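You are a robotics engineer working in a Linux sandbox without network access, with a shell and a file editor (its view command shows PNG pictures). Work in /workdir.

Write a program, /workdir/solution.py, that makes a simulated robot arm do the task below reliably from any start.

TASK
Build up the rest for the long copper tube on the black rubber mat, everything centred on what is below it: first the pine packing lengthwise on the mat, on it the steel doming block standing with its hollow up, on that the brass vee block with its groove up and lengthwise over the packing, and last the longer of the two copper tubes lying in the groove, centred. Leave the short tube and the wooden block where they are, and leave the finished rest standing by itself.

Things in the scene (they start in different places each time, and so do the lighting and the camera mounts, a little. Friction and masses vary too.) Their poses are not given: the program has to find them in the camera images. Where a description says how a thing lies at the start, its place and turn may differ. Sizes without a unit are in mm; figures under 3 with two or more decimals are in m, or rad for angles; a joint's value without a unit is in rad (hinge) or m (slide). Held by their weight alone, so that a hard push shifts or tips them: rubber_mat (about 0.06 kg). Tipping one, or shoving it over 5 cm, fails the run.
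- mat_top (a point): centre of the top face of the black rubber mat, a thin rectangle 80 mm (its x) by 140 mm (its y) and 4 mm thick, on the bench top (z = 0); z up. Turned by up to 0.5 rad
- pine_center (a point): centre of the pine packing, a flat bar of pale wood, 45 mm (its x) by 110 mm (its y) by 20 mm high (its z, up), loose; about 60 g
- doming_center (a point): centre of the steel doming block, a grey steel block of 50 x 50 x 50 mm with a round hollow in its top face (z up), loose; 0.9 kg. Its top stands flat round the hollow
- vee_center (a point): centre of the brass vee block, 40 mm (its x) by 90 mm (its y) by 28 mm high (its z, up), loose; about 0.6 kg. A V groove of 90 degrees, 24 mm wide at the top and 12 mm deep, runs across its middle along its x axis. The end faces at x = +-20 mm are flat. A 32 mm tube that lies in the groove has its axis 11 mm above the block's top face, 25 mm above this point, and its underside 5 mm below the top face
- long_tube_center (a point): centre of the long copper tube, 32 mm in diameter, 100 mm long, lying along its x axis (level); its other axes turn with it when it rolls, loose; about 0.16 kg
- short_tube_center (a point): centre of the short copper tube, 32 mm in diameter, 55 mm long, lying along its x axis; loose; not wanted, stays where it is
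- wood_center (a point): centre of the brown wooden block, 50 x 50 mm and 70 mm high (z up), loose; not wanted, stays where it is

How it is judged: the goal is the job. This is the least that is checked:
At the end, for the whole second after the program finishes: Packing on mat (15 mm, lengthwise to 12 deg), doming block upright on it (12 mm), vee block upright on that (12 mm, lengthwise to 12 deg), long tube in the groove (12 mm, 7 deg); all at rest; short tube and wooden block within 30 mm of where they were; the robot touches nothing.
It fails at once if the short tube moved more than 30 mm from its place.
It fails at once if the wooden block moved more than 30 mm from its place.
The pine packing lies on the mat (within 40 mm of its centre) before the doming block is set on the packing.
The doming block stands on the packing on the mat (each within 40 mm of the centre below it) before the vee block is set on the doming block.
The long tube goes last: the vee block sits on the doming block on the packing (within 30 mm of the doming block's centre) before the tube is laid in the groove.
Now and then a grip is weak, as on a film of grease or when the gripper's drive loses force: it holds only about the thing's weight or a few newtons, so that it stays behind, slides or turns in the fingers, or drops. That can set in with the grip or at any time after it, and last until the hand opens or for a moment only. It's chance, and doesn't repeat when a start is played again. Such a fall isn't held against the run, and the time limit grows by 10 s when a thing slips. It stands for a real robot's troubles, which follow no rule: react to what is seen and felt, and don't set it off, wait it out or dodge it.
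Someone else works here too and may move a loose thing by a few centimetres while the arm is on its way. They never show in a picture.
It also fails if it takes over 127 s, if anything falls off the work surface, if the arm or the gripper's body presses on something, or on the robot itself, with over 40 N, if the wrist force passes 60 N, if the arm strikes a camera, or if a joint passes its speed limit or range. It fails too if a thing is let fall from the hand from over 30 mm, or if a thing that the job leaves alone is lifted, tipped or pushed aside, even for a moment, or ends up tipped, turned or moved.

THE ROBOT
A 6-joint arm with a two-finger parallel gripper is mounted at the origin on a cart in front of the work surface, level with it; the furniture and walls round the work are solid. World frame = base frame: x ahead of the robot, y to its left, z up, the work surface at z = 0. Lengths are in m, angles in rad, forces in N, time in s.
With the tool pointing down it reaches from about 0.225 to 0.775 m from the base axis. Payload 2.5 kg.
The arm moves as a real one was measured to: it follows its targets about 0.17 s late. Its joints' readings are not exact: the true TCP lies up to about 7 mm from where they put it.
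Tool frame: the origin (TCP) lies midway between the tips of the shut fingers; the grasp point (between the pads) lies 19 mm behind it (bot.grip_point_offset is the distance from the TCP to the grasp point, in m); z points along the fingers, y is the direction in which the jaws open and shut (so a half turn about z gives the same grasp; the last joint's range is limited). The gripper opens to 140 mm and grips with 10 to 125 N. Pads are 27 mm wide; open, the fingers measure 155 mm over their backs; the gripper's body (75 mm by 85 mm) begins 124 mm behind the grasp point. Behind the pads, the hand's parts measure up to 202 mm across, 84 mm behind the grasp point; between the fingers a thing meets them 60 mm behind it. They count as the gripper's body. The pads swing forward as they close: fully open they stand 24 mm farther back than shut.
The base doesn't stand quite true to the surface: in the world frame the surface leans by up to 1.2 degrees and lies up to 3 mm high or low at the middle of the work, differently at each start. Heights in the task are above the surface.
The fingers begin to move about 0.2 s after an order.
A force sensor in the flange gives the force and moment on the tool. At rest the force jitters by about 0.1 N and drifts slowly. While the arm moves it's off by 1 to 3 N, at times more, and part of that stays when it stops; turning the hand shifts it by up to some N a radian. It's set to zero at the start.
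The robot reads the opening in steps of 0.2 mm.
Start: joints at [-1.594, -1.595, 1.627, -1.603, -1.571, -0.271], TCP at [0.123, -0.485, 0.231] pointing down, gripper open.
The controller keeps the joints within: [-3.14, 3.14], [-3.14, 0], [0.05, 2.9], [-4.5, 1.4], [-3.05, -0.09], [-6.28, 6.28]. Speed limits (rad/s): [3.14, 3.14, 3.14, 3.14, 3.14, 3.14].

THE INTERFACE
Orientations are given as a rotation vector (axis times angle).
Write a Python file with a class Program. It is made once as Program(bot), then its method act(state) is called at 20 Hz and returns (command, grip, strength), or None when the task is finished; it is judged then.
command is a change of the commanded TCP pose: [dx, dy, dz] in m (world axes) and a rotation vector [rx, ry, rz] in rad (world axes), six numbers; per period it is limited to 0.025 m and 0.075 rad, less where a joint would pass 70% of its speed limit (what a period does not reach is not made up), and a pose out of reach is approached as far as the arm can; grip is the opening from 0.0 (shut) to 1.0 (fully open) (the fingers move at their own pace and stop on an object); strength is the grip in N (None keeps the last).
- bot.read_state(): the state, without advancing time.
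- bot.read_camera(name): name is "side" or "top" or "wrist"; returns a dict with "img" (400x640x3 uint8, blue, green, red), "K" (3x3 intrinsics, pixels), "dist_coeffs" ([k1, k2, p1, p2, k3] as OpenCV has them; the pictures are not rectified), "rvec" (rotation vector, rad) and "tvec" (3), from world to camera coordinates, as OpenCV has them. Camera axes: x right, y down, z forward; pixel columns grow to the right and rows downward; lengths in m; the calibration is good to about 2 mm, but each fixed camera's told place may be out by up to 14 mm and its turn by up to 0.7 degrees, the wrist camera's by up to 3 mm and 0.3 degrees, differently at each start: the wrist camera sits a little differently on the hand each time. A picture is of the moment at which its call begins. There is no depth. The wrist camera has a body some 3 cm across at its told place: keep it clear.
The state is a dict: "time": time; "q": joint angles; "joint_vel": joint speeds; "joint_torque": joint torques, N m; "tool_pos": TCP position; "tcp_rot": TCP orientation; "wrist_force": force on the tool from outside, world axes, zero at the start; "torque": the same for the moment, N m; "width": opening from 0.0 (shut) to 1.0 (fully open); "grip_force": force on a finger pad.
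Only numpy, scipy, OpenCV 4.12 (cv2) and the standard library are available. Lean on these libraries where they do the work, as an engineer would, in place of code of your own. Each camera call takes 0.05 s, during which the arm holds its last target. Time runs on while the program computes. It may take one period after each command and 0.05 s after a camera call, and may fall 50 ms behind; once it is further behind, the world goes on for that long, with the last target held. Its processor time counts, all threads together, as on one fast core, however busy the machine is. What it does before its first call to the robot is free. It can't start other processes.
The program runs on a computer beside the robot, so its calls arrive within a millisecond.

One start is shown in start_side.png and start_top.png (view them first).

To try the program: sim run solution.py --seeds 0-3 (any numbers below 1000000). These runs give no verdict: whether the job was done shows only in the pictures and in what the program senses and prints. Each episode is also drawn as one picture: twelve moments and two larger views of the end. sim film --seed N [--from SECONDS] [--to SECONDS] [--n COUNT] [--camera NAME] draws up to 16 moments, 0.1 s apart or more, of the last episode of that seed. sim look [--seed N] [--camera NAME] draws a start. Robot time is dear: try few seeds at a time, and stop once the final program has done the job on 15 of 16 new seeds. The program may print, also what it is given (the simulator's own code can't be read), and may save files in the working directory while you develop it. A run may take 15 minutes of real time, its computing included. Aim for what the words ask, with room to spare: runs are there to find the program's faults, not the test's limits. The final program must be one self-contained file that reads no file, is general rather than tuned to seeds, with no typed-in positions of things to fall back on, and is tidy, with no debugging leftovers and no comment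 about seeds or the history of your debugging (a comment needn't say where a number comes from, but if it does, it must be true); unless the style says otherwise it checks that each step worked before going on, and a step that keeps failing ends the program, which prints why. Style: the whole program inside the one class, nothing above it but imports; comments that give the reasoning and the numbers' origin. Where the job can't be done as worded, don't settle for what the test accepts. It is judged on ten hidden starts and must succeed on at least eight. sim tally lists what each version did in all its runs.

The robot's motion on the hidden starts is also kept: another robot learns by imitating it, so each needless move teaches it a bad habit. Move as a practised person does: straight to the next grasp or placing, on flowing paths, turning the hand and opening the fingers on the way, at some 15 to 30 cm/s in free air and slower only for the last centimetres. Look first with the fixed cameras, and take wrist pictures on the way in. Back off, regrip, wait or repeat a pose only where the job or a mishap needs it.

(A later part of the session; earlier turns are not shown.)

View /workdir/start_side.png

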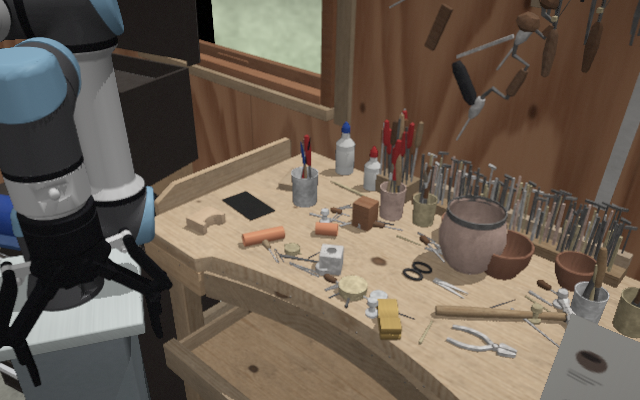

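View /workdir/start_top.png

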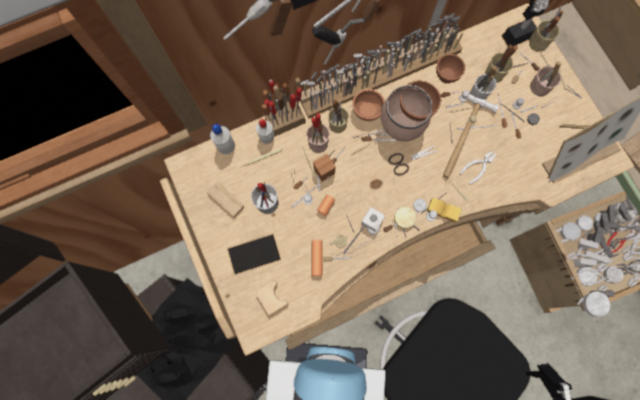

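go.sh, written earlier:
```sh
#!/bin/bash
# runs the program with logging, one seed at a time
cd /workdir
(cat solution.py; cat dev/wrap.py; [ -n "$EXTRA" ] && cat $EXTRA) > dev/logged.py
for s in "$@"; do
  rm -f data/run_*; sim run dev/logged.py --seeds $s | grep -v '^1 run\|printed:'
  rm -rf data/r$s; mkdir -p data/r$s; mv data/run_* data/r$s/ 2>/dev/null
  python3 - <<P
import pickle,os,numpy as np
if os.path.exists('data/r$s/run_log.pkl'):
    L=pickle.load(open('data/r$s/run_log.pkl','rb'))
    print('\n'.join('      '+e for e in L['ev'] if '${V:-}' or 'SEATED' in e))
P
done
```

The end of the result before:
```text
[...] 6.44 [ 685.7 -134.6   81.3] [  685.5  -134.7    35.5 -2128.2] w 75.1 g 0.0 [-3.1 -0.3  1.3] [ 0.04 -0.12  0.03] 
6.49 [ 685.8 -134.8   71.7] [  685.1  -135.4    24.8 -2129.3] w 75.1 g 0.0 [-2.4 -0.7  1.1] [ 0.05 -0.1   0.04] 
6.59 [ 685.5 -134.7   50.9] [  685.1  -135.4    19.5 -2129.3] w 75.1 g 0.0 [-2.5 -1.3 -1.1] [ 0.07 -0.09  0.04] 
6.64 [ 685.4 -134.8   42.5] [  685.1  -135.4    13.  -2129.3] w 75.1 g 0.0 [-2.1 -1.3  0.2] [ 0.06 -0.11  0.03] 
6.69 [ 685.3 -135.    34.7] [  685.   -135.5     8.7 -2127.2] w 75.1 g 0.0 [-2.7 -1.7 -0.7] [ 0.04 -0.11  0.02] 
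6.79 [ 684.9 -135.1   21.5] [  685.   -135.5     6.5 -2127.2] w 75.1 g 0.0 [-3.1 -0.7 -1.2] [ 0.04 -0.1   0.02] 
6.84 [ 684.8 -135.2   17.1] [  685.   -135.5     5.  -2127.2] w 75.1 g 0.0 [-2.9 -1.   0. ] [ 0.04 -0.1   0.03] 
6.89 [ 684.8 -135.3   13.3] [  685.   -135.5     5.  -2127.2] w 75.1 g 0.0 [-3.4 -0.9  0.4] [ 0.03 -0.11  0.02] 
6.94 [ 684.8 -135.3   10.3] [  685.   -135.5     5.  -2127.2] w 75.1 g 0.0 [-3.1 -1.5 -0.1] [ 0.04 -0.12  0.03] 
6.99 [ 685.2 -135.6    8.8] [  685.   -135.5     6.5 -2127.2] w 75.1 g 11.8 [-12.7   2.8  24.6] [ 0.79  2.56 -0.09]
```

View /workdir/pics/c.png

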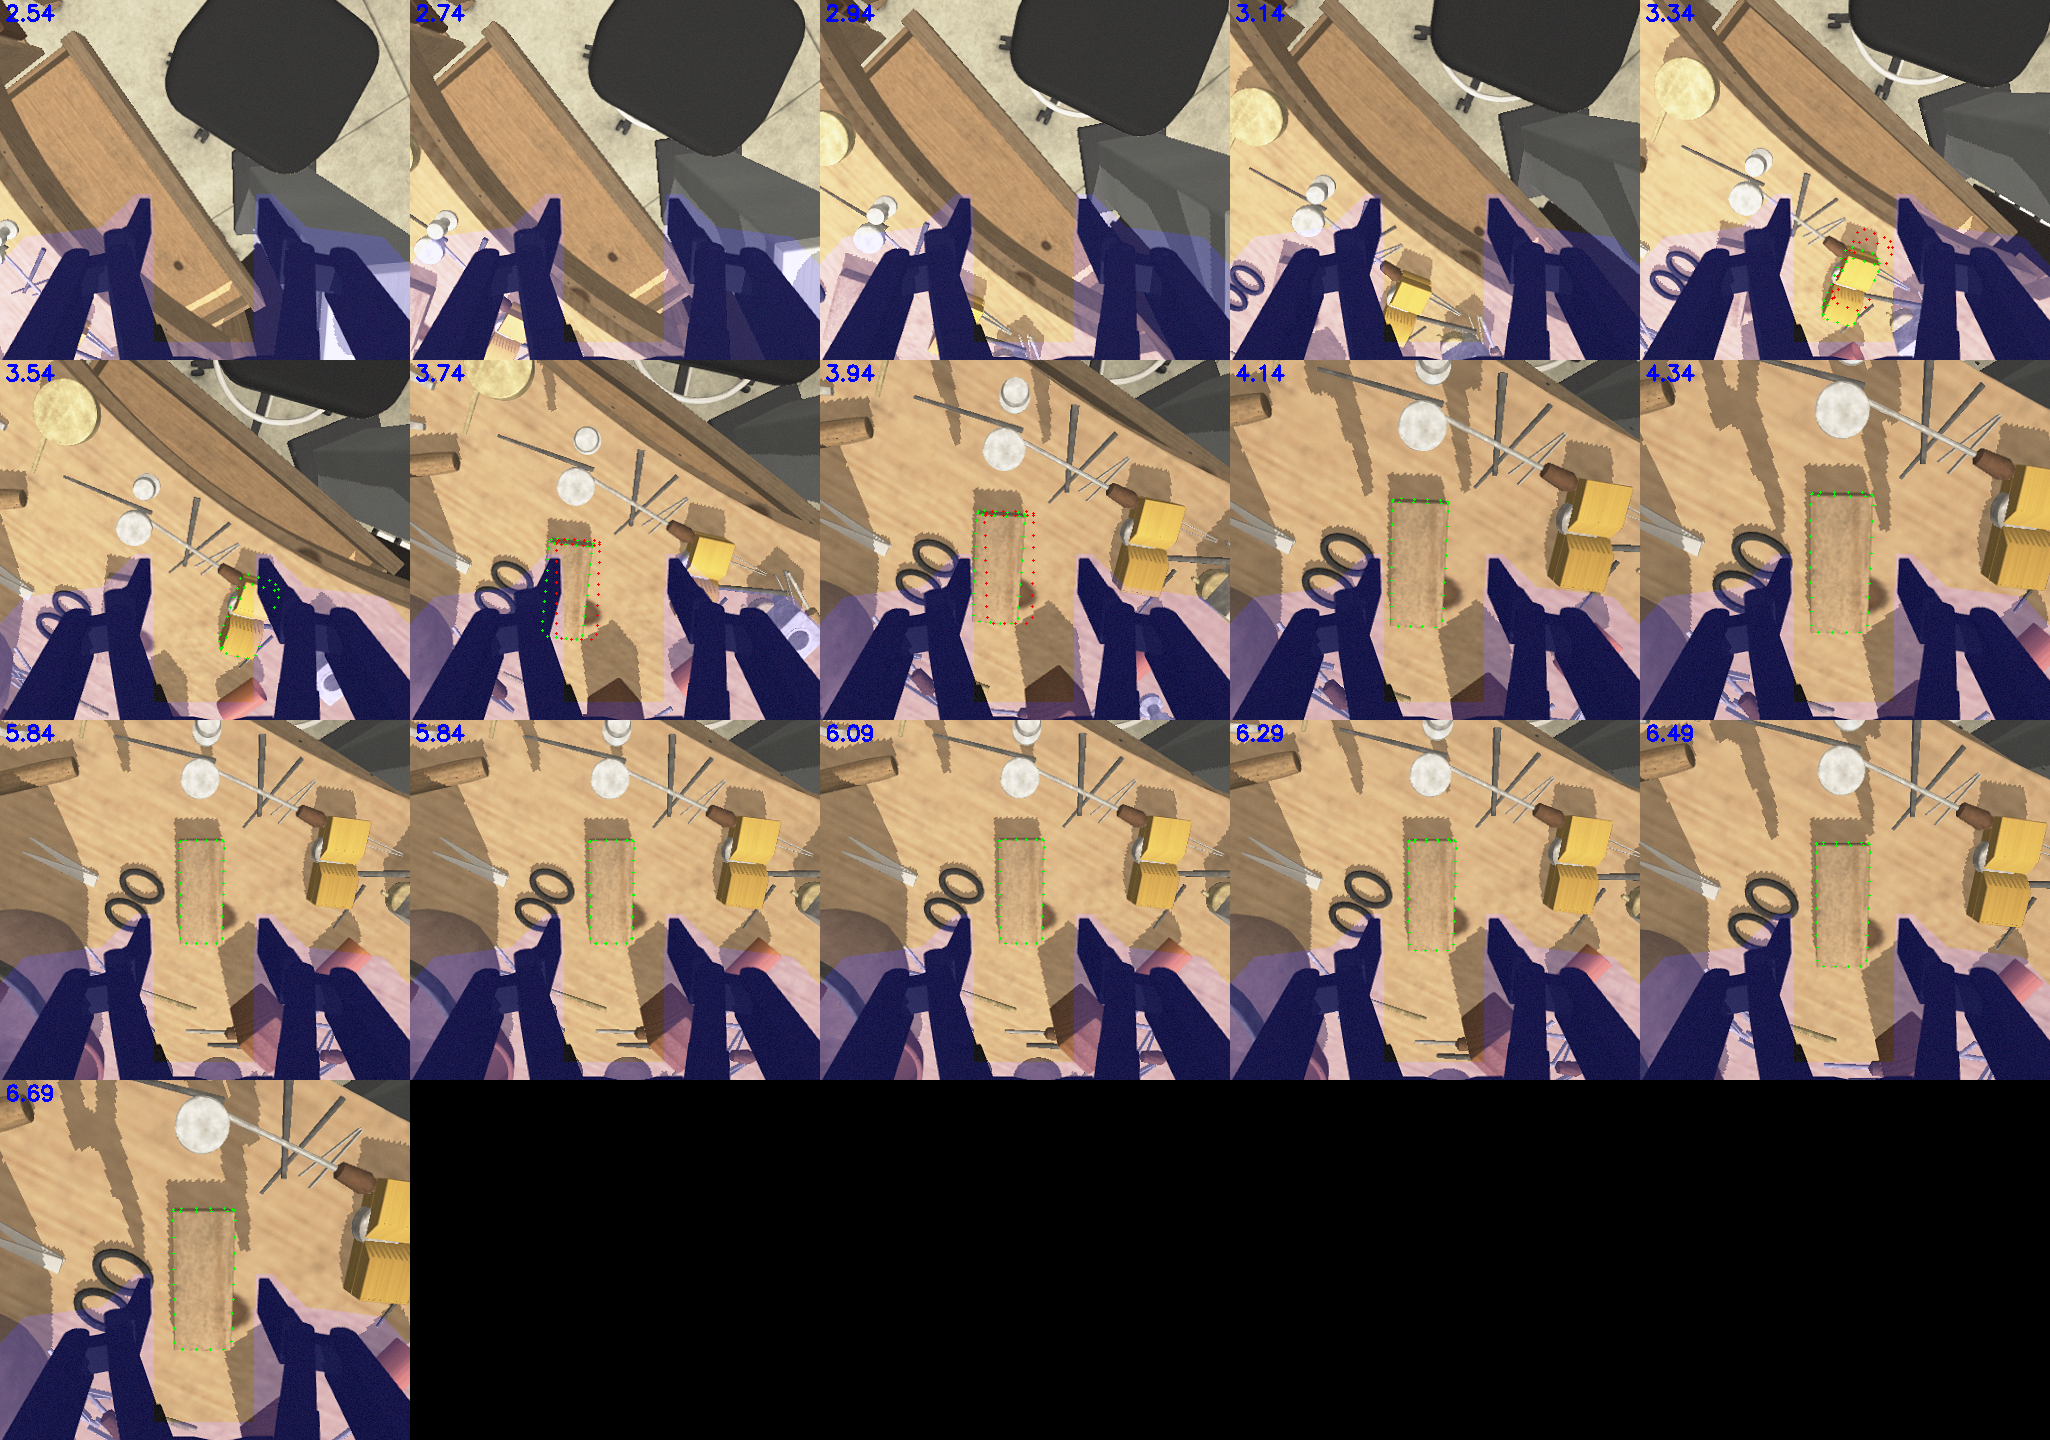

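```bash
cd /workdir && cat > /tmp/e.py <<'E'
import sys; sys.path.insert(0,'dev'); from ed import rep
rep('''        if touched and self.target[2] > aim()[0][2] + 0.007:
            raise self.Mishap(f"the fingers met something on the way down to the {name}")

        self.opening, self.strength = 0.0, self.GRASP[name][1]
        yield from self.wait(0.8, until=lambda: self.state["grip_force"] > 0.6 * self.strength)
        self.check_grip(name)
''','''        # Stopped by something low, such as scissors, the pads still reach the thing; else another grasp is tried.
        if touched and self.target[2] > aim()[0][2] + 0.009:
            thing.blocked.append(self.grip)
            raise self.Mishap(f"the fingers met something on the way down to the {name}")

        yield from self.close_on(name)
        self.check_grip(name)
''')
rep('''    def let_go(self, name):
''','''    def close_on(self, name):
        """Shuts the fingers while the hand, being late, sinks its last millimetres."""
        self.opening, self.strength = 0.0, self.GRASP[name][1]
        self.climb, self.velocity = 0.0, np.zeros(4)
        deadline, landed = self.state["time"] + 1.0, False
        while self.state["time"] < deadline:
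            if self.gap() < self.grip.span + 0.007 and self.state["grip_force"] > 0.6 * self.strength:
                return
            # A fingertip that has landed on something is eased off by the 2 mm it will swing forward.
            if not landed and self.force_rise() > 6:
                self.target[2], landed = self.state["tool_pos"][2] + 0.002, True
            self.period()
            yield self.command()

    def force_rise(self):
        """The force reading wanders by a few N, so a touch is a rise over the last half second."""
        return self.forces[-1] - min(self.forces)

    def let_go(self):
''')
rep('''            # The force reading wanders by a few N, so a touch is a rise over the last half second.
            if lowering and self.forces[-1] - min(self.forces) > (''','''            if lowering and self.force_rise() > (''')
s=open('solution.py').read().replace("self.let_go(name)","self.let_go()"); open('solution.py','w').write(s)
rep("SimpleNamespace(mapped=pose, home=None)","SimpleNamespace(mapped=pose, home=None, blocked=[])")
rep('''        ways = [(0.0, width, 0.03, 0.0), (0.0, width, 0.014, 0.1)]
''','''        ways = [(0.0, width, 0.02, 0.0), (0.0, width, 0.012, 0.1)]
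''')
rep('''        return [SimpleNamespace(turn=turn, span=span, play=play, cost=cost) for turn, span, play, cost in ways]
''','''        grips = [SimpleNamespace(turn=turn, span=span, play=play, cost=cost) for turn, span, play, cost in ways]
        return [grip for grip in grips if grip not in self.things[name].blocked] or grips
''')
rep("        self.opening = self.grip.span + min(self.grip.play, 0.02)\n","        self.opening = self.grip.span + self.grip.play\n")
rep("else 0.03 + 3.5 * above","else 0.02 + 2.8 * above")
rep('''                # Slowing in proportion to the height left. The arm is stiff and late: a touch
                # peaks at some 3 N per mm/s, so a load creeps the last 4.5 mm, and on until it is borne.''','''                # Slowing in proportion to the height left. The arm is stiff and late: even at 9 mm/s a
                # touch peaks at up to 20 N, so a load creeps the last 4.5 mm, and on until it is borne.''')
E
python3 /tmp/e.py; awk 'length>120{print FNR": "length}' solution.py
cat > dev/x_wide.py <<'E'

_B2=Program
class Program(_B2):
    # test harness: the wide opening, so that a finger lands on the scissors
    def grips(s,name):
        g=super().grips(name)
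        if name=='packing' and not s.things[name].blocked: g[0].play=0.034
        return g
E
EXTRA=dev/x_wide.py dev/go.sh 110; python3 dev/show.py 110 4.4 5.6 s | cut -c1-120
```

```text
seed 110: ran (28.67 s, 1.07 s of it while the program computed)
  peaks (forces smoothed over 0.04 s; joint_speed as a share of its limit): {'wrist_N': 18.47, 'joint_speed': 0.38}
    The rest is built.
seed 110 drawn, picture: /workdir/pics/film_105_110.png
      9.67   SEATED packing [0.1, -0.1, -1.5, -1.7] touch -2.4
      15.32   SEATED doming block [-1.0, -0.5, -0.8, 12.5] touch -23.0
      21.57   SEATED vee block [-0.4, -0.1, 0.5, -0.1] touch -0.0
      27.37   SEATED long tube [-0.3, -0.6, 0.1, 7.3] touch -0.3
4.42 [ 685.7 -136.4   22.1] [  685.8  -136.4    10.6 -2125.4] w 79.0 g 0.0 [-2.8 -1.  -0.5] [ 0.05 -0.11  0.03] 
4.47 [ 685.8 -136.4   18.9] [  685.8  -136.4     9.  -2125.4] w 79.0 g 0.0 [-3.  -0.9  0.8] [ 0.04 -0.12  0.03] 
4.52 [ 685.8 -136.4   16.1] [  685.8  -136.4     7.6 -2125.4] w 79.0 g 0.0 [-3.2 -1.  -0.4] [ 0.06 -0.13  0.03] 
4.57 [ 685.9 -136.4   13.6] [  685.8  -136.4     6.3 -2125.4] w 79.0 g 0.0 [-2.9 -1.   0.5] [ 0.06 -0.12  0.05] 
4.62 [ 685.8 -136.4   11.4] [  685.8  -136.4     6.3 -2125.4] w 79.0 g 0.0 [-2.7 -1.1  0.4] [ 0.04 -0.11  0.02] 
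4.67 [ 685.8 -136.3    9.6] [  685.8  -136.4     6.3 -2125.4] w 79.0 g 0.0 [-2.8 -1.1  0.1] [ 0.06 -0.11  0.02] 
4.72 [ 686.  -136.5    8.6] [  685.8  -136.4    10.6 -2125.4] w 79.0 g 6.3 [-8.5  0.8 13.6] [ 0.48  1.35 -0.02] 
4.77 [ 686.1 -136.5    8.5] [  685.8  -136.4    10.6 -2125.4] w 79.0 g 9.2 [-11.2   1.8  18.2] [ 0.63  2.13 -0.06] 
4.82 [ 687.6 -137.4    9.8] [  685.8  -136.4    10.6 -2125.4] w 69.4 g 5.8 [10.1 -8.2 12.2] [-2.59 -4.29  0.04] 
4.87 [ 687.6 -137.5   10.7] [  685.8  -136.4    10.6 -2125.4] w 56.8 g 0.0 [-2.7 -1.2  0.2] [-0.01 -0.05  0.03] 
4.92 [ 685.9 -136.5   10. ] [  685.8  -136.4    14.4 -2125.4] w 44.5 g 12.4 [-2.7 -2.  14.6] [-0.14  0.05  0.03] [0.1 0.
5.02 [ 684.6 -135.6   10.3] [  685.8  -136.4    18.3 -2125.4] w 44.3 g 15.4 [-2.7 -1.3 -0.8] [ 0.07 -0.11  0.03] [0.1 0.
5.07 [ 684.2 -135.4   10.9] [  685.8  -136.4    27.6 -2125.4] w 44.3 g 15.4 [-2.5 -1.3 -1.8] [ 0.07 -0.1   0.03] [0.1 0.
5.12 [ 684.  -135.3   12.7] [  685.8  -136.4    40.2 -2125.4] w 44.3 g 15.4 [-2.4 -1.4 -1.9] [ 0.05 -0.14  0.03] [0.1 0.
5.22 [ 684.  -135.3   20.3] [  684.6  -135.4    50.1 -2123.5] w 44.3 g 15.4 [-2.6 -1.3 -0.9] [ 0.03 -0.16  0.03] [0.1 0.
5.27 [ 683.9 -135.2   25.2] [  680.1  -131.8    64.8 -2116.6] w 44.3 g 15.4 [-2.1 -1.2 -2.5] [ 0.06 -0.13  0.03] [0.1 0.
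5.32 [ 683.6 -135.    32.1] [  672.9  -126.     76.2 -2105.4] w 44.3 g 15.4 [-1.9 -1.6 -2.5] [-0.   -0.23  0.02] [0.1 0.
5.42 [ 681.4 -133.1   50.3] [  666.9  -121.1    81.8 -2096.2] w 44.3 g 15.4 [-2.5 -2.   0.6] [ 0.   -0.25  0.02] [0.1 0.
5.47 [ 679.  -131.2   58.3] [  655.2  -111.6    87.6 -2078.1] w 44.3 g 15.4 [-2.5 -2.5 -1.7] [-0.07 -0.25  0.03] [0.1 0.
5.52 [ 675.1 -128.1   66.1] [  641.    -99.8    89.6 -2055.9] w 44.3 g 15.4 [-1.2 -2.6 -0.6] [-0.08 -0.3   0.03] [0.  0.
```

```bash
cd /workdir && md5sum solution.py; sim run solution.py --seeds 112-115 | grep -v "drawn\|printed:" && python3 dev/ends.py "range(112,116)"
```

View /workdir/pics/c.png

```text
41dbf61571e505cad3836621f373e739  solution.py
seed 112: ran (28.71 s, 0.71 s of it while the program computed)
  peaks (forces smoothed over 0.04 s; joint_speed as a share of its limit): {'wrist_N': 11.55, 'joint_speed': 0.42}
    The rest is built.
seed 113: ran (29.9 s, 0.75 s of it while the program computed)
  peaks (forces smoothed over 0.04 s; joint_speed as a share of its limit): {'wrist_N': 10.83, 'joint_speed': 0.43}
    The rest is built.
seed 114: ran (29.99 s, 0.74 s of it while the program computed)
  peaks (forces smoothed over 0.04 s; joint_speed as a share of its limit): {'wrist_N': 10.84, 'joint_speed': 0.49}
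    The rest is built.
seed 115: ran (29.38 s, 0.73 s of it while the program computed)
  peaks (forces smoothed over 0.04 s; joint_speed as a share of its limit): {'wrist_N': 25.45, 'joint_speed': 0.43}
    The rest is built.
4 run
```

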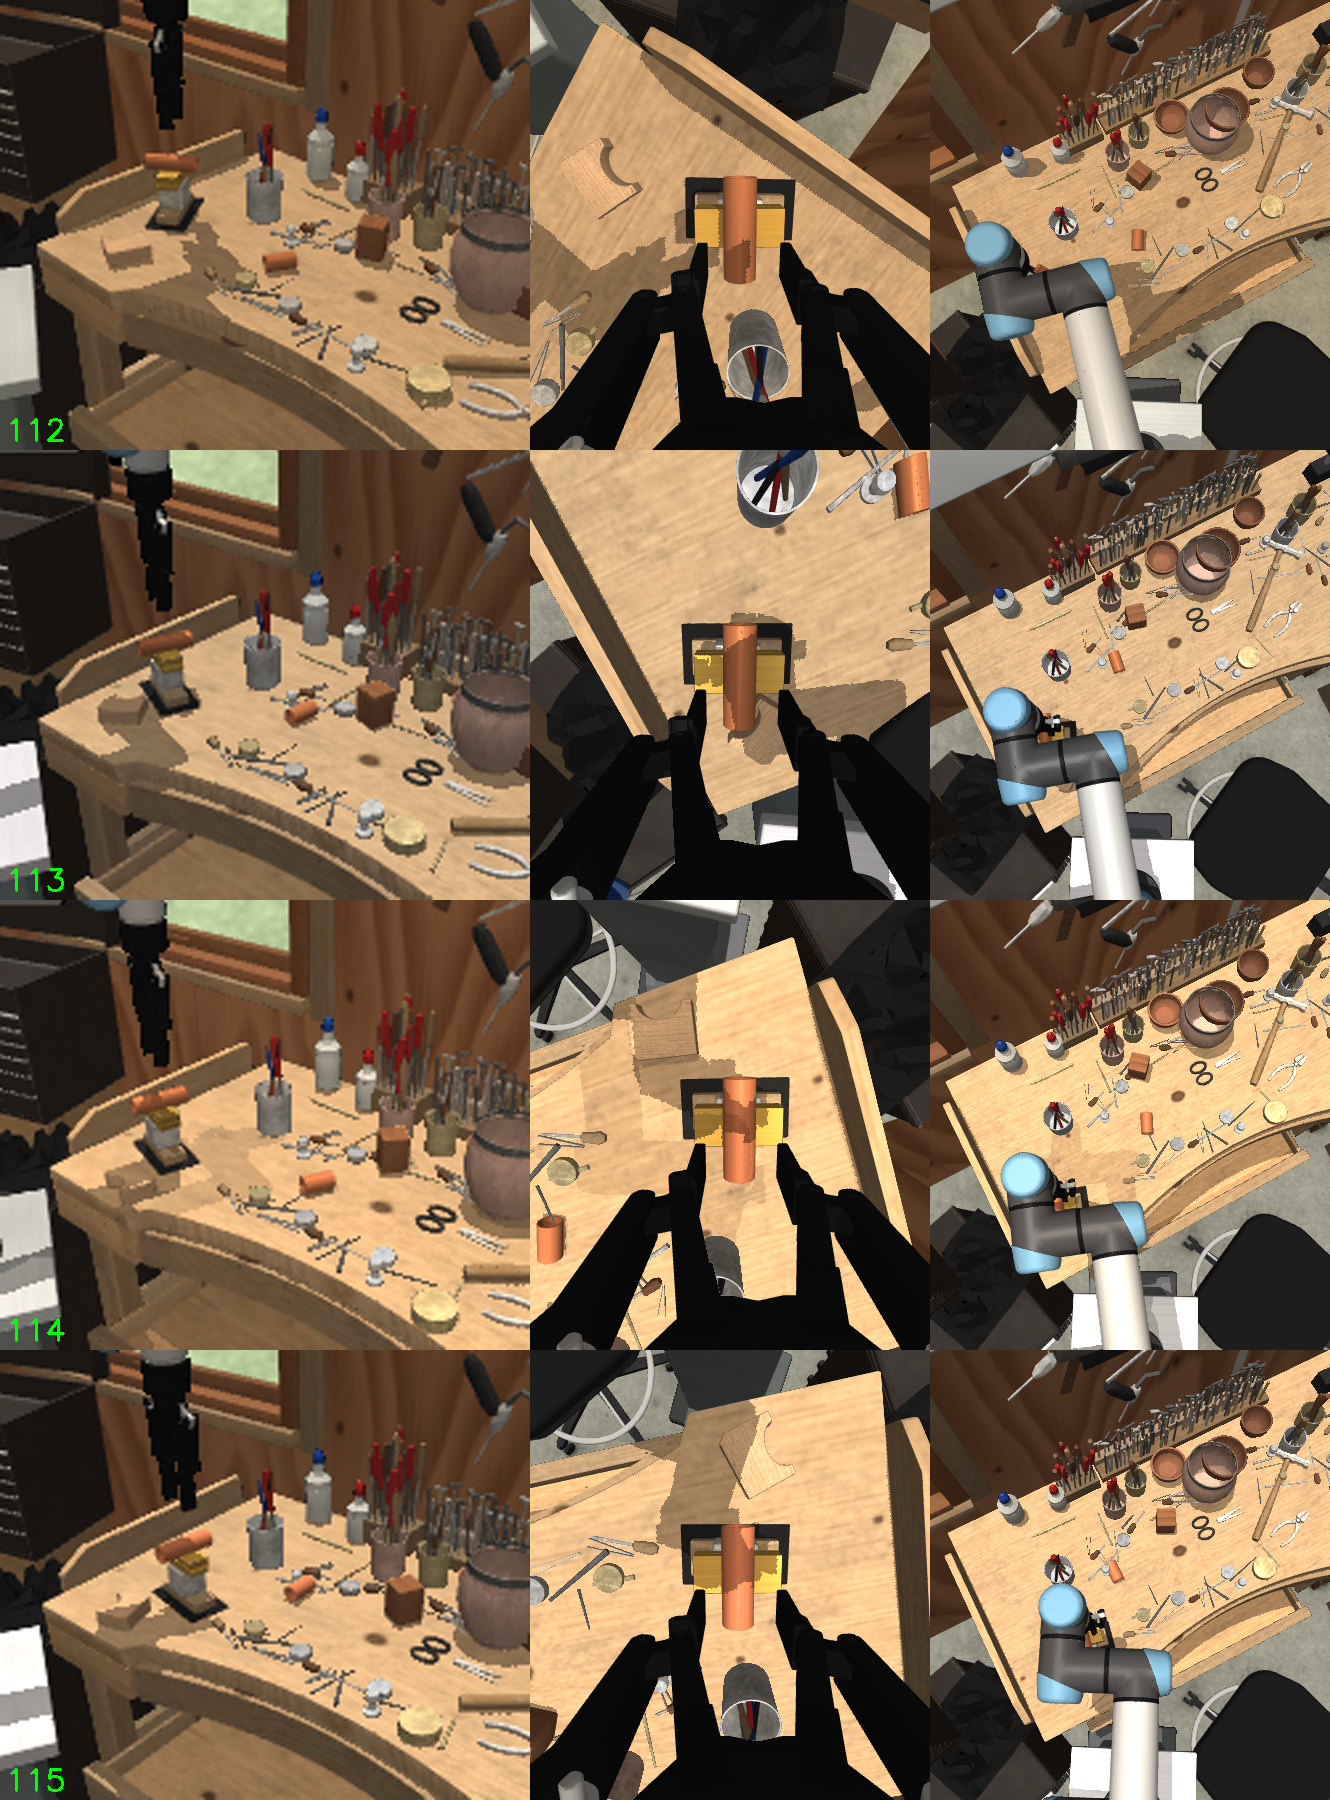

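```bash
cd /workdir && sim run solution.py --seeds 116-119 | grep -v "drawn\|printed:" && python3 dev/ends.py "range(116,120)"
```

View /workdir/pics/c.png

```text
seed 116: ran (30.3 s, 0.6 s of it while the program computed)
  peaks (forces smoothed over 0.04 s; joint_speed as a share of its limit): {'wrist_N': 16.02, 'joint_speed': 0.48}
    The rest is built.
seed 117: ran (32.59 s, 1.09 s of it while the program computed)
  peaks (forces smoothed over 0.04 s; joint_speed as a share of its limit): {'wrist_N': 15.93, 'joint_speed': 0.46}; upsets: ['pine_packing was moved 29 mm at 3.0 s']
    The rest is built.
seed 118: ran (29.19 s, 0.69 s of it while the program computed)
  peaks (forces smoothed over 0.04 s; joint_speed as a share of its limit): {'wrist_N': 10.77, 'joint_speed': 0.37}; upsets: ['pine_packing was moved 15 mm at 2.8 s']
    The rest is built.
seed 119: ran (28.98 s, 0.68 s of it while the program computed)
  peaks (forces smoothed over 0.04 s; joint_speed as a share of its limit): {'wrist_N': 16.99, 'joint_speed': 0.48}; upsets: ['pine_packing was moved 27 mm at 2.6 s']
    The rest is built.
4 run
```

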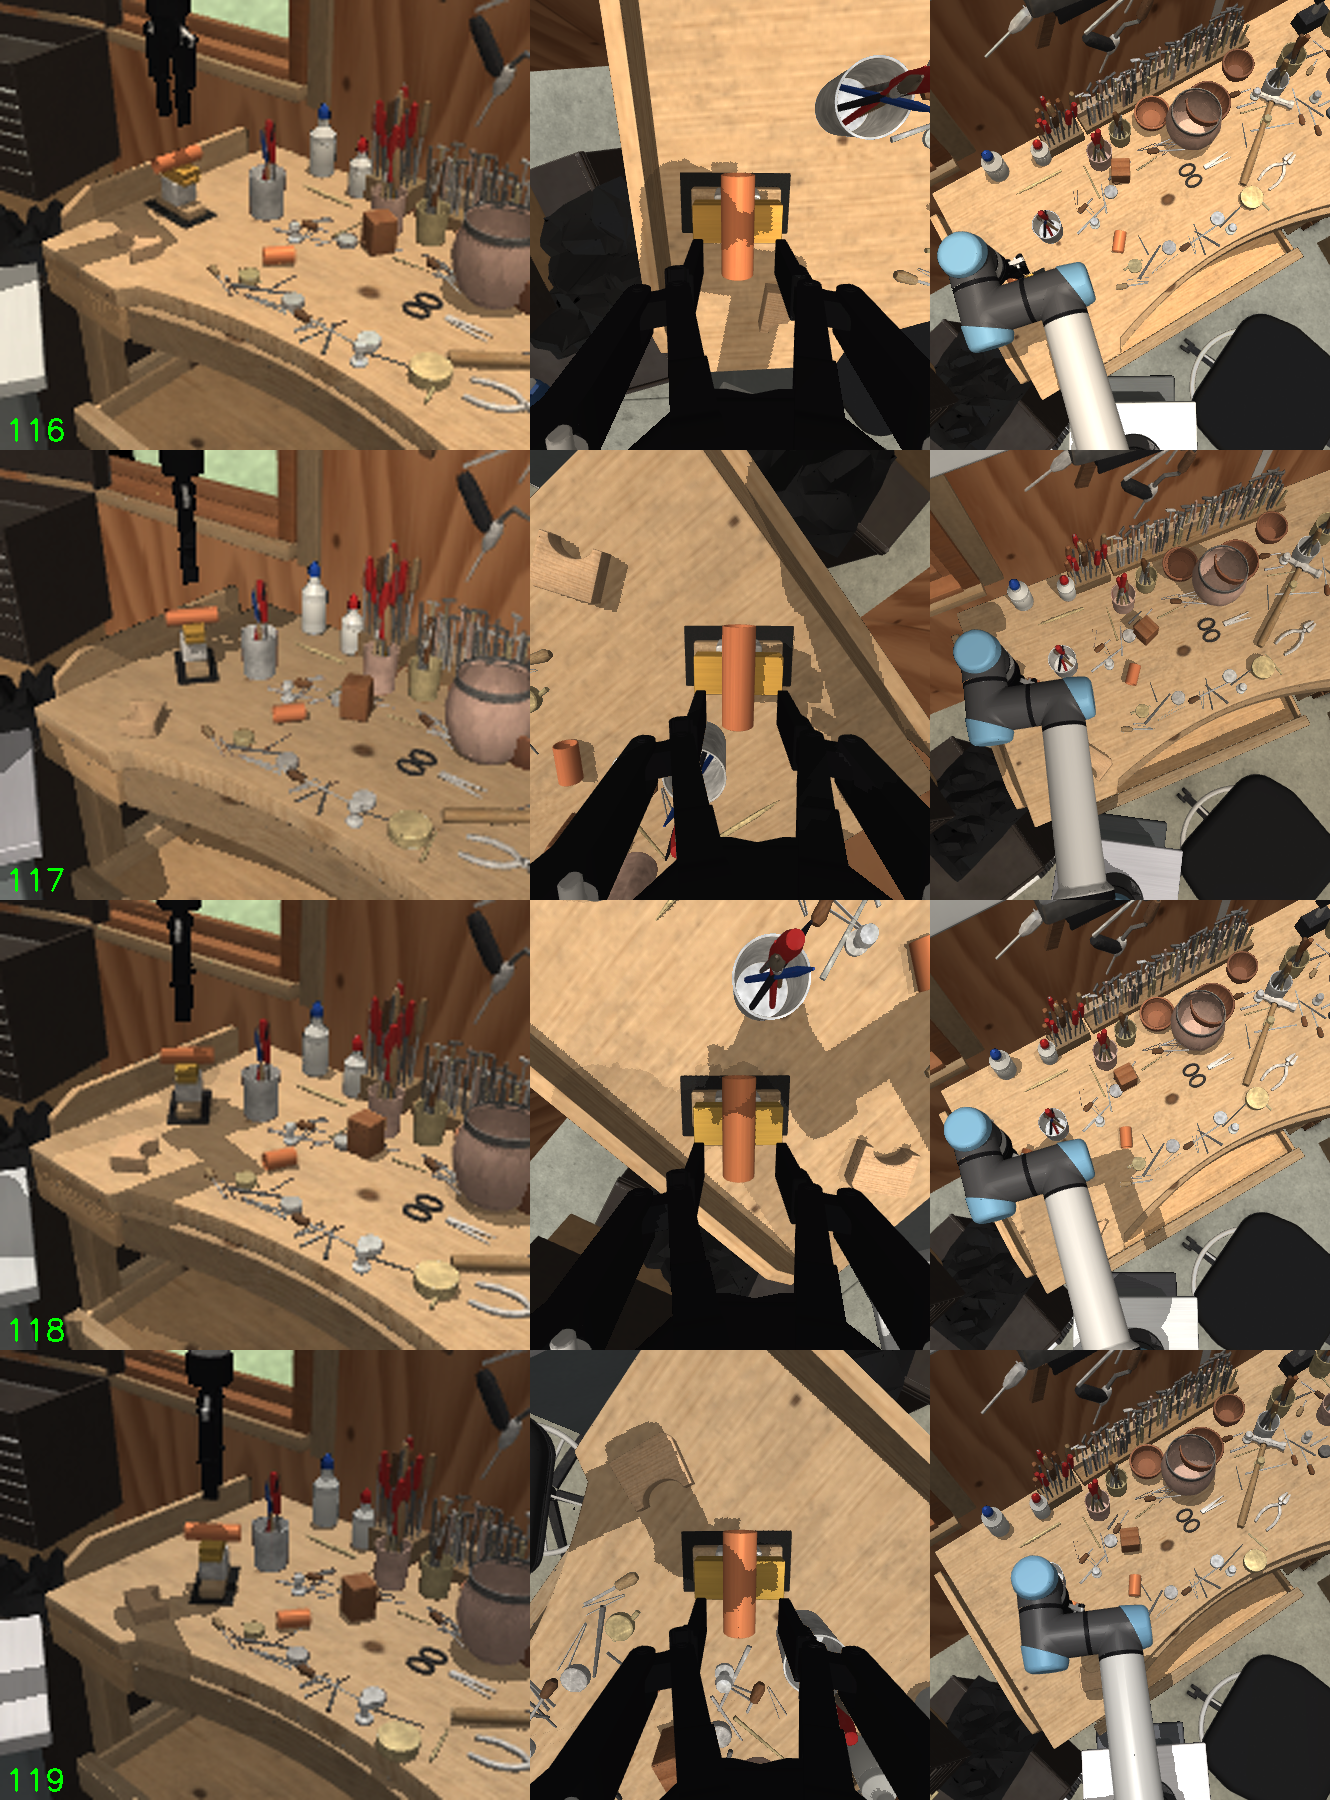

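```bash
cd /workdir && sim run solution.py --seeds 120-123 | grep -v "drawn\|printed:" && python3 dev/ends.py "range(120,124)"
```

View /workdir/pics/c.png

```text
seed 120: ran (32.27 s, 0.72 s of it while the program computed)
  peaks (forces smoothed over 0.04 s; joint_speed as a share of its limit): {'wrist_N': 11.03, 'joint_speed': 0.45}
    The rest is built.
seed 121: stopped at 15.21 s: the program stopped with an error, or used up its computing time (15.21 s, 0.66 s of it while the program computed)
  peaks (forces smoothed over 0.04 s; joint_speed as a share of its limit): {'wrist_N': 10.84, 'joint_speed': 0.38}; upsets: ['pine_packing was moved 15 mm at 2.8 s']
    Traceback (most recent call last):
      File "/workdir/solution.py", line 85, in act
        return next(self.script, None)
      File "/workdir/solution.py", line 104, in job
        yield from self.pick(name, support)
      File "/workdir/solution.py", line 120, in pick
        route = self.plan_pick(name, support)
      File "/workdir/solution.py", line 541, in plan_pick
        route.cost += grip.cost + crowding + self.plan_carry(name, end, self.seat(name), grip).cost
                                             ~~~~~~~~~~~~~~~^^^^^^^^^^^^^^^^^^^^^^^^^^^^^^^^^^
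      File "/workdir/solution.py", line 555, in plan_carry
        return min(routes, key=lambda route: route.cost)
    ValueError: min() iterable argument is empty
seed 122: ran (29.52 s, 0.67 s of it while the program computed)
  peaks (forces smoothed over 0.04 s; joint_speed as a share of its limit): {'wrist_N': 11.25, 'joint_speed': 0.47}; upsets: ['pine_packing was moved 25 mm at 2.7 s']
    The rest is built.
seed 123: ran (30.52 s, 1.12 s of it while the program computed)
  peaks (forces smoothed over 0.04 s; joint_speed as a share of its limit): {'wrist_N': 36.68, 'joint_speed': 0.35}; upsets: ['pine_packing was moved 18 mm at 2.6 s']
    The rest is built.
4 run
```

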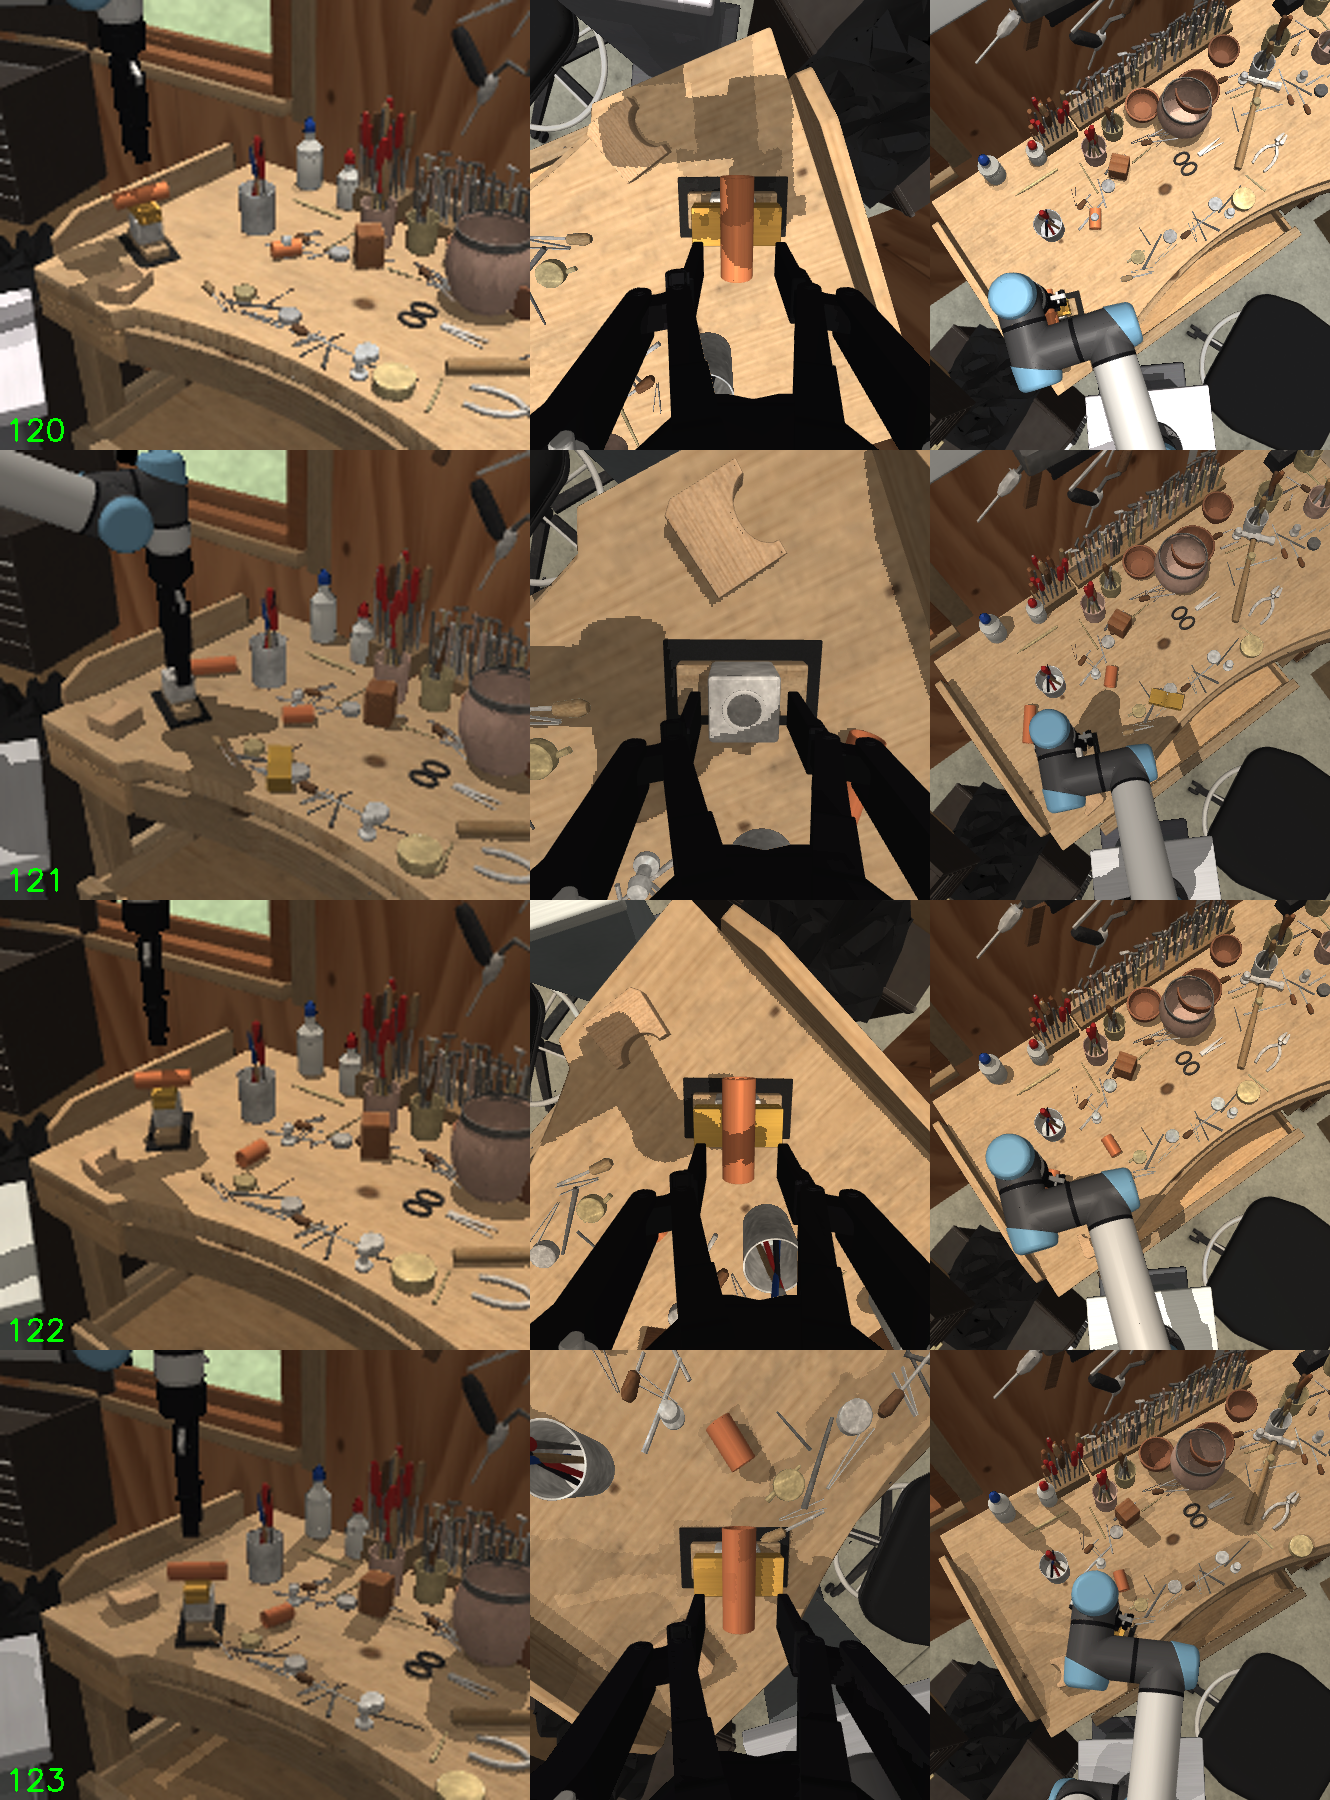

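```bash
cd /workdir && cat > /tmp/e.py <<'E'
import sys; sys.path.insert(0,'dev'); from ed import rep
rep('''        near = start[3] + (outward - np.arctan2(start[1], start[0])) / 2
        yaws = self.nearest_yaw(name, goal[3], near) + np.arange(-2, 3) * self.symmetry(name)
        # The last joint is near zero with the camera facing outward, and its range is 6.28.
        return [np.r_[goal[:3], yaw] for yaw in yaws if abs(yaw - near) <= np.pi and abs(yaw - outward) < 5]
''','''        # The last joint is near zero with the camera facing outward, and its range is 6.28.
        near = np.clip(start[3] + (outward - np.arctan2(start[1], start[0])) / 2, outward - 4.9, outward + 4.9)
        yaws = self.nearest_yaw(name, goal[3], near) + np.arange(-2, 3) * self.symmetry(name)
        return [np.r_[goal[:3], yaw] for yaw in yaws if abs(yaw - near) <= np.pi and abs(yaw - outward) < 5]
''')
E
python3 /tmp/e.py; cat > dev/fuzz.py <<'E'
import sys; sys.argv+=['']*4
exec(open('dev/tmap.py').read().split("if __name__=='__main__':\n  ims")[0])
rng=np.random.default_rng(1); n=0; worst=0
for s in range(0,48,3):
    p=surveyed(s)
    for k in range(25):
        i=rng.integers(1,5); sup,name=p.STACK[i-1:i+1]
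        p.things[name].pose[3]=rng.uniform(-4,4); p.things['mat'].pose[3]=rng.uniform(-2.1,-1)
        p.things[name].blocked=[g for g in p.grips(name) if rng.random()<.3]
        xy=p.things[rng.choice(list(p.things))].pose[:2]; p.target=np.r_[xy,rng.uniform(0,.25),np.arctan2(xy[1],xy[0])+rng.uniform(-5.3,5.3)]
        r=p.plan_pick(name,sup); c=p.plan_carry(name,r.end,p.seat(name),r.grip); h=p.plan_carry(name,p.along(c,rng.random()),p.things[name].pose,r.grip)
        for q in (r,c,h): assert np.isfinite(q.cost); worst=max(worst,abs(q.end[3]-np.arctan2(q.end[1],q.end[0])))
        n+=1
print(n,'ok',worst)
E
OMP_NUM_THREADS=1 python3 dev/fuzz.py; V=1 dev/go.sh 123 | cut -c1-170; python3 - <<'E'
import sys; sys.path.insert(0,'dev'); from lg import load
import numpy as np
for st,tg,op,ih in load(123,False)[0]['steps']:
    if np.linalg.norm(st['wrist_force'])>15: print(f"{st['time']:.2f}",(st['tool_pos']*1e3).round(1),(tg*1e3).round(1),st['wrist_force'].round(1),st['width']*140,st['grip_force'])
E
```

```text
400 ok 4.9638369706673915
seed 123: ran (33.52 s, 1.23 s of it while the program computed)
  peaks (forces smoothed over 0.04 s; joint_speed as a share of its limit): {'wrist_N': 35.85, 'joint_speed': 0.35}; upsets: ['pine_packing was moved 18 mm at 2.6 s']
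    12.6 s: the doming block is not in the fingers.
    The rest is built.
seed 123 drawn, picture: /workdir/pics/film_118_123.png
      0.00 fly None [122.6, -484.7, 231.2, -1323.0] [548.3, -178.6, 4.6, -2094.4] bow [-0.0, 0.0] h 0.115 len 0.52 cost 1.48 namespace(turn=0.0, span=0.045, play=0.02, co
      4.28   end touch False hand-goal [0.0, -0.0, 7.4] goal [557.9, -199.2, 0.9, -2105.2] inhand 
      4.67 fly packing [557.9, -199.2, 4.4, -2105.2] [438.0, 77.2, 20.6, -1963.5] bow [-0.0, -0.0] h 0.090 len 0.30 cost 0.58 namespace(turn=0.0, span=0.045, play=0.02, c
      8.07   end touch True hand-goal [0.0, -0.0, -24.7] goal [433.8, 82.9, 35.7, -1880.8] inhand [1.5, 0.0, 6.4, 0.0, -0.9]
      8.68   SEATED packing [-0.0, -0.5, -1.5, -5.6] touch -24.7
      8.68 fly None [433.8, 82.9, 54.5, -1880.8] [603.1, -342.4, 14.4, -1547.7] bow [0.0, 0.0] h 0.115 len 0.46 cost 1.60 namespace(turn=0.0, span=0.05, play=0.02, cost=0
      11.47   end touch False hand-goal [0.0, -0.0, 7.3] goal [600.6, -342.0, 15.9, -1555.0] inhand 
      11.78 fly doming block [600.6, -342.0, 16.1, -1555.0] [433.3, 81.1, 44.1, -1884.4] bow [-0.0, -0.0] h 0.098 len 0.45 cost 0.77 namespace(turn=0.0, span=0.05, play=0
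      12.57 fly doming block [572.4, -271.1, 110.2, -1610.4] [600.6, -342.0, 15.9, -1555.0] bow [0.0, 0.0] h 0.110 len 0.08 cost 0.41 namespace(turn=0.0, span=0.05, play=
      13.22 fly None [563.3, -248.2, 130.0, -1628.2] [589.2, -278.7, 15.3, -1204.7] bow [0.0, 0.0] h 0.115 len 0.12 cost 1.19 namespace(turn=0.0, span=0.05, play=0.02, co
      14.72   end touch False hand-goal [0.1, -0.1, 6.2] goal [588.2, -278.5, 16.3, -1209.7] inhand 
      15.03 fly doming block [588.2, -278.5, 16.3, -1209.7] [433.3, 81.1, 44.1, -313.6] bow [-0.0, -0.0] h 0.098 len 0.39 cost 0.71 namespace(turn=0.0, span=0.05, play=0.
      18.57   end touch True hand-goal [-0.5, 0.1, -24.8] goal [433.9, 80.2, 69.0, -309.8] inhand [-0.9, 0.0, 9.6, 0.0, -7.5]
      19.23   SEATED doming block [0.2, -0.2, -1.8, 6.4] touch -24.8
      19.23 fly None [433.9, 80.2, 97.5, -309.8] [447.8, -59.1, 7.8, -124.0] bow [0.0, 0.0] h 0.115 len 0.14 cost 1.27 namespace(turn=0.0, span=0.04, play=0.02, cost=0.0)
      20.77   end touch False hand-goal [0.1, 0.0, 7.1] goal [446.5, -61.1, 10.7, -122.4] inhand 
      21.07 fly vee block [446.5, -61.1, 10.8, -122.4] [433.2, 80.3, 87.5, 1261.0] bow [-0.0, -0.0] h 0.117 len 0.39 cost 0.78 namespace(turn=0.0, span=0.04, play=0.02, c
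      24.57   end touch True hand-goal [-0.2, 0.0, -24.2] goal [434.0, 78.2, 111.1, 1261.0] inhand [-0.1, 0.0, 6.4, 0.0, 37.8]
      25.12   SEATED vee block [0.1, 0.4, -0.8, 3.8] touch -24.2
      25.12 fly None [434.0, 78.2, 116.4, 1261.0] [602.6, 395.0, 9.4, 2618.0] bow [-22.1, 11.7] h 0.129 len 0.38 cost 1.68 namespace(turn=0.0, span=0.032, play=0.02, cost
      27.62   end touch False hand-goal [-0.0, -0.0, 5.9] goal [604.0, 391.7, 17.5, 2679.9] inhand 
      27.93 fly long tube [604.0, 391.7, 17.5, 2679.9] [434.1, 78.6, 113.8, 2835.7] bow [-22.0, 11.9] h 0.144 len 0.36 cost 0.86 namespace(turn=0.0, span=0.032, play=0.02
      31.38   end touch True hand-goal [0.1, -0.1, -24.0] goal [436.0, 79.3, 135.0, 2847.3] inhand [0.3, 0.0, 7.6, 0.0, -16.1]
      32.23   SEATED long tube [-0.2, -0.1, -1.4, -2.2] touch -24.0
4.53 [ 557.8 -199.2    2.4] [  557.9  -199.2     4.4 -2105.2] [-12.4   8.   30. ] 60.192 14.70224722374323
4.58 [ 557.7 -199.1    2.4] [  557.9  -199.2     4.4 -2105.2] [-11.4   6.2  27.4] 60.021 13.512442006831407
4.62 [ 557.8 -199.1    3. ] [  557.9  -199.2     4.4 -2105.2] [-20.3  11.6  27.3] 55.062 13.501138275896665
4.67 [ 558.  -199.2    4.1] [  557.9  -199.2     7.7 -2105.2] [-6.6  2.4 15.4] 44.288999999999994 21.747371674573515
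8.12 [433.9  82.9  10.9] [  433.8    82.9    11.  -1880.8] [-9.2 -0.4 24.5] 44.288999999999994 23.777166455547558
8.18 [433.9  82.9  10.9] [  433.8    82.9    11.  -1880.8] [-7.4 -0.6 18.5] 44.288999999999994 22.01363036489056
11.78 [ 600.6 -341.9   16.5] [  600.6  -342.     20.  -1555. ] [-2.6  4.  16.1] 48.906 38.200677037239075
15.03 [ 588.2 -278.5   16.6] [  588.2  -278.5    19.7 -1209.7] [-4.4  3.  15.5] 48.906 38.21724772453308
21.07 [446.5 -61.1  11.1] [ 446.5  -61.1   14.2 -122.4] [-10.3   1.1  28.8] 38.645999999999994 28.61578497744631
```

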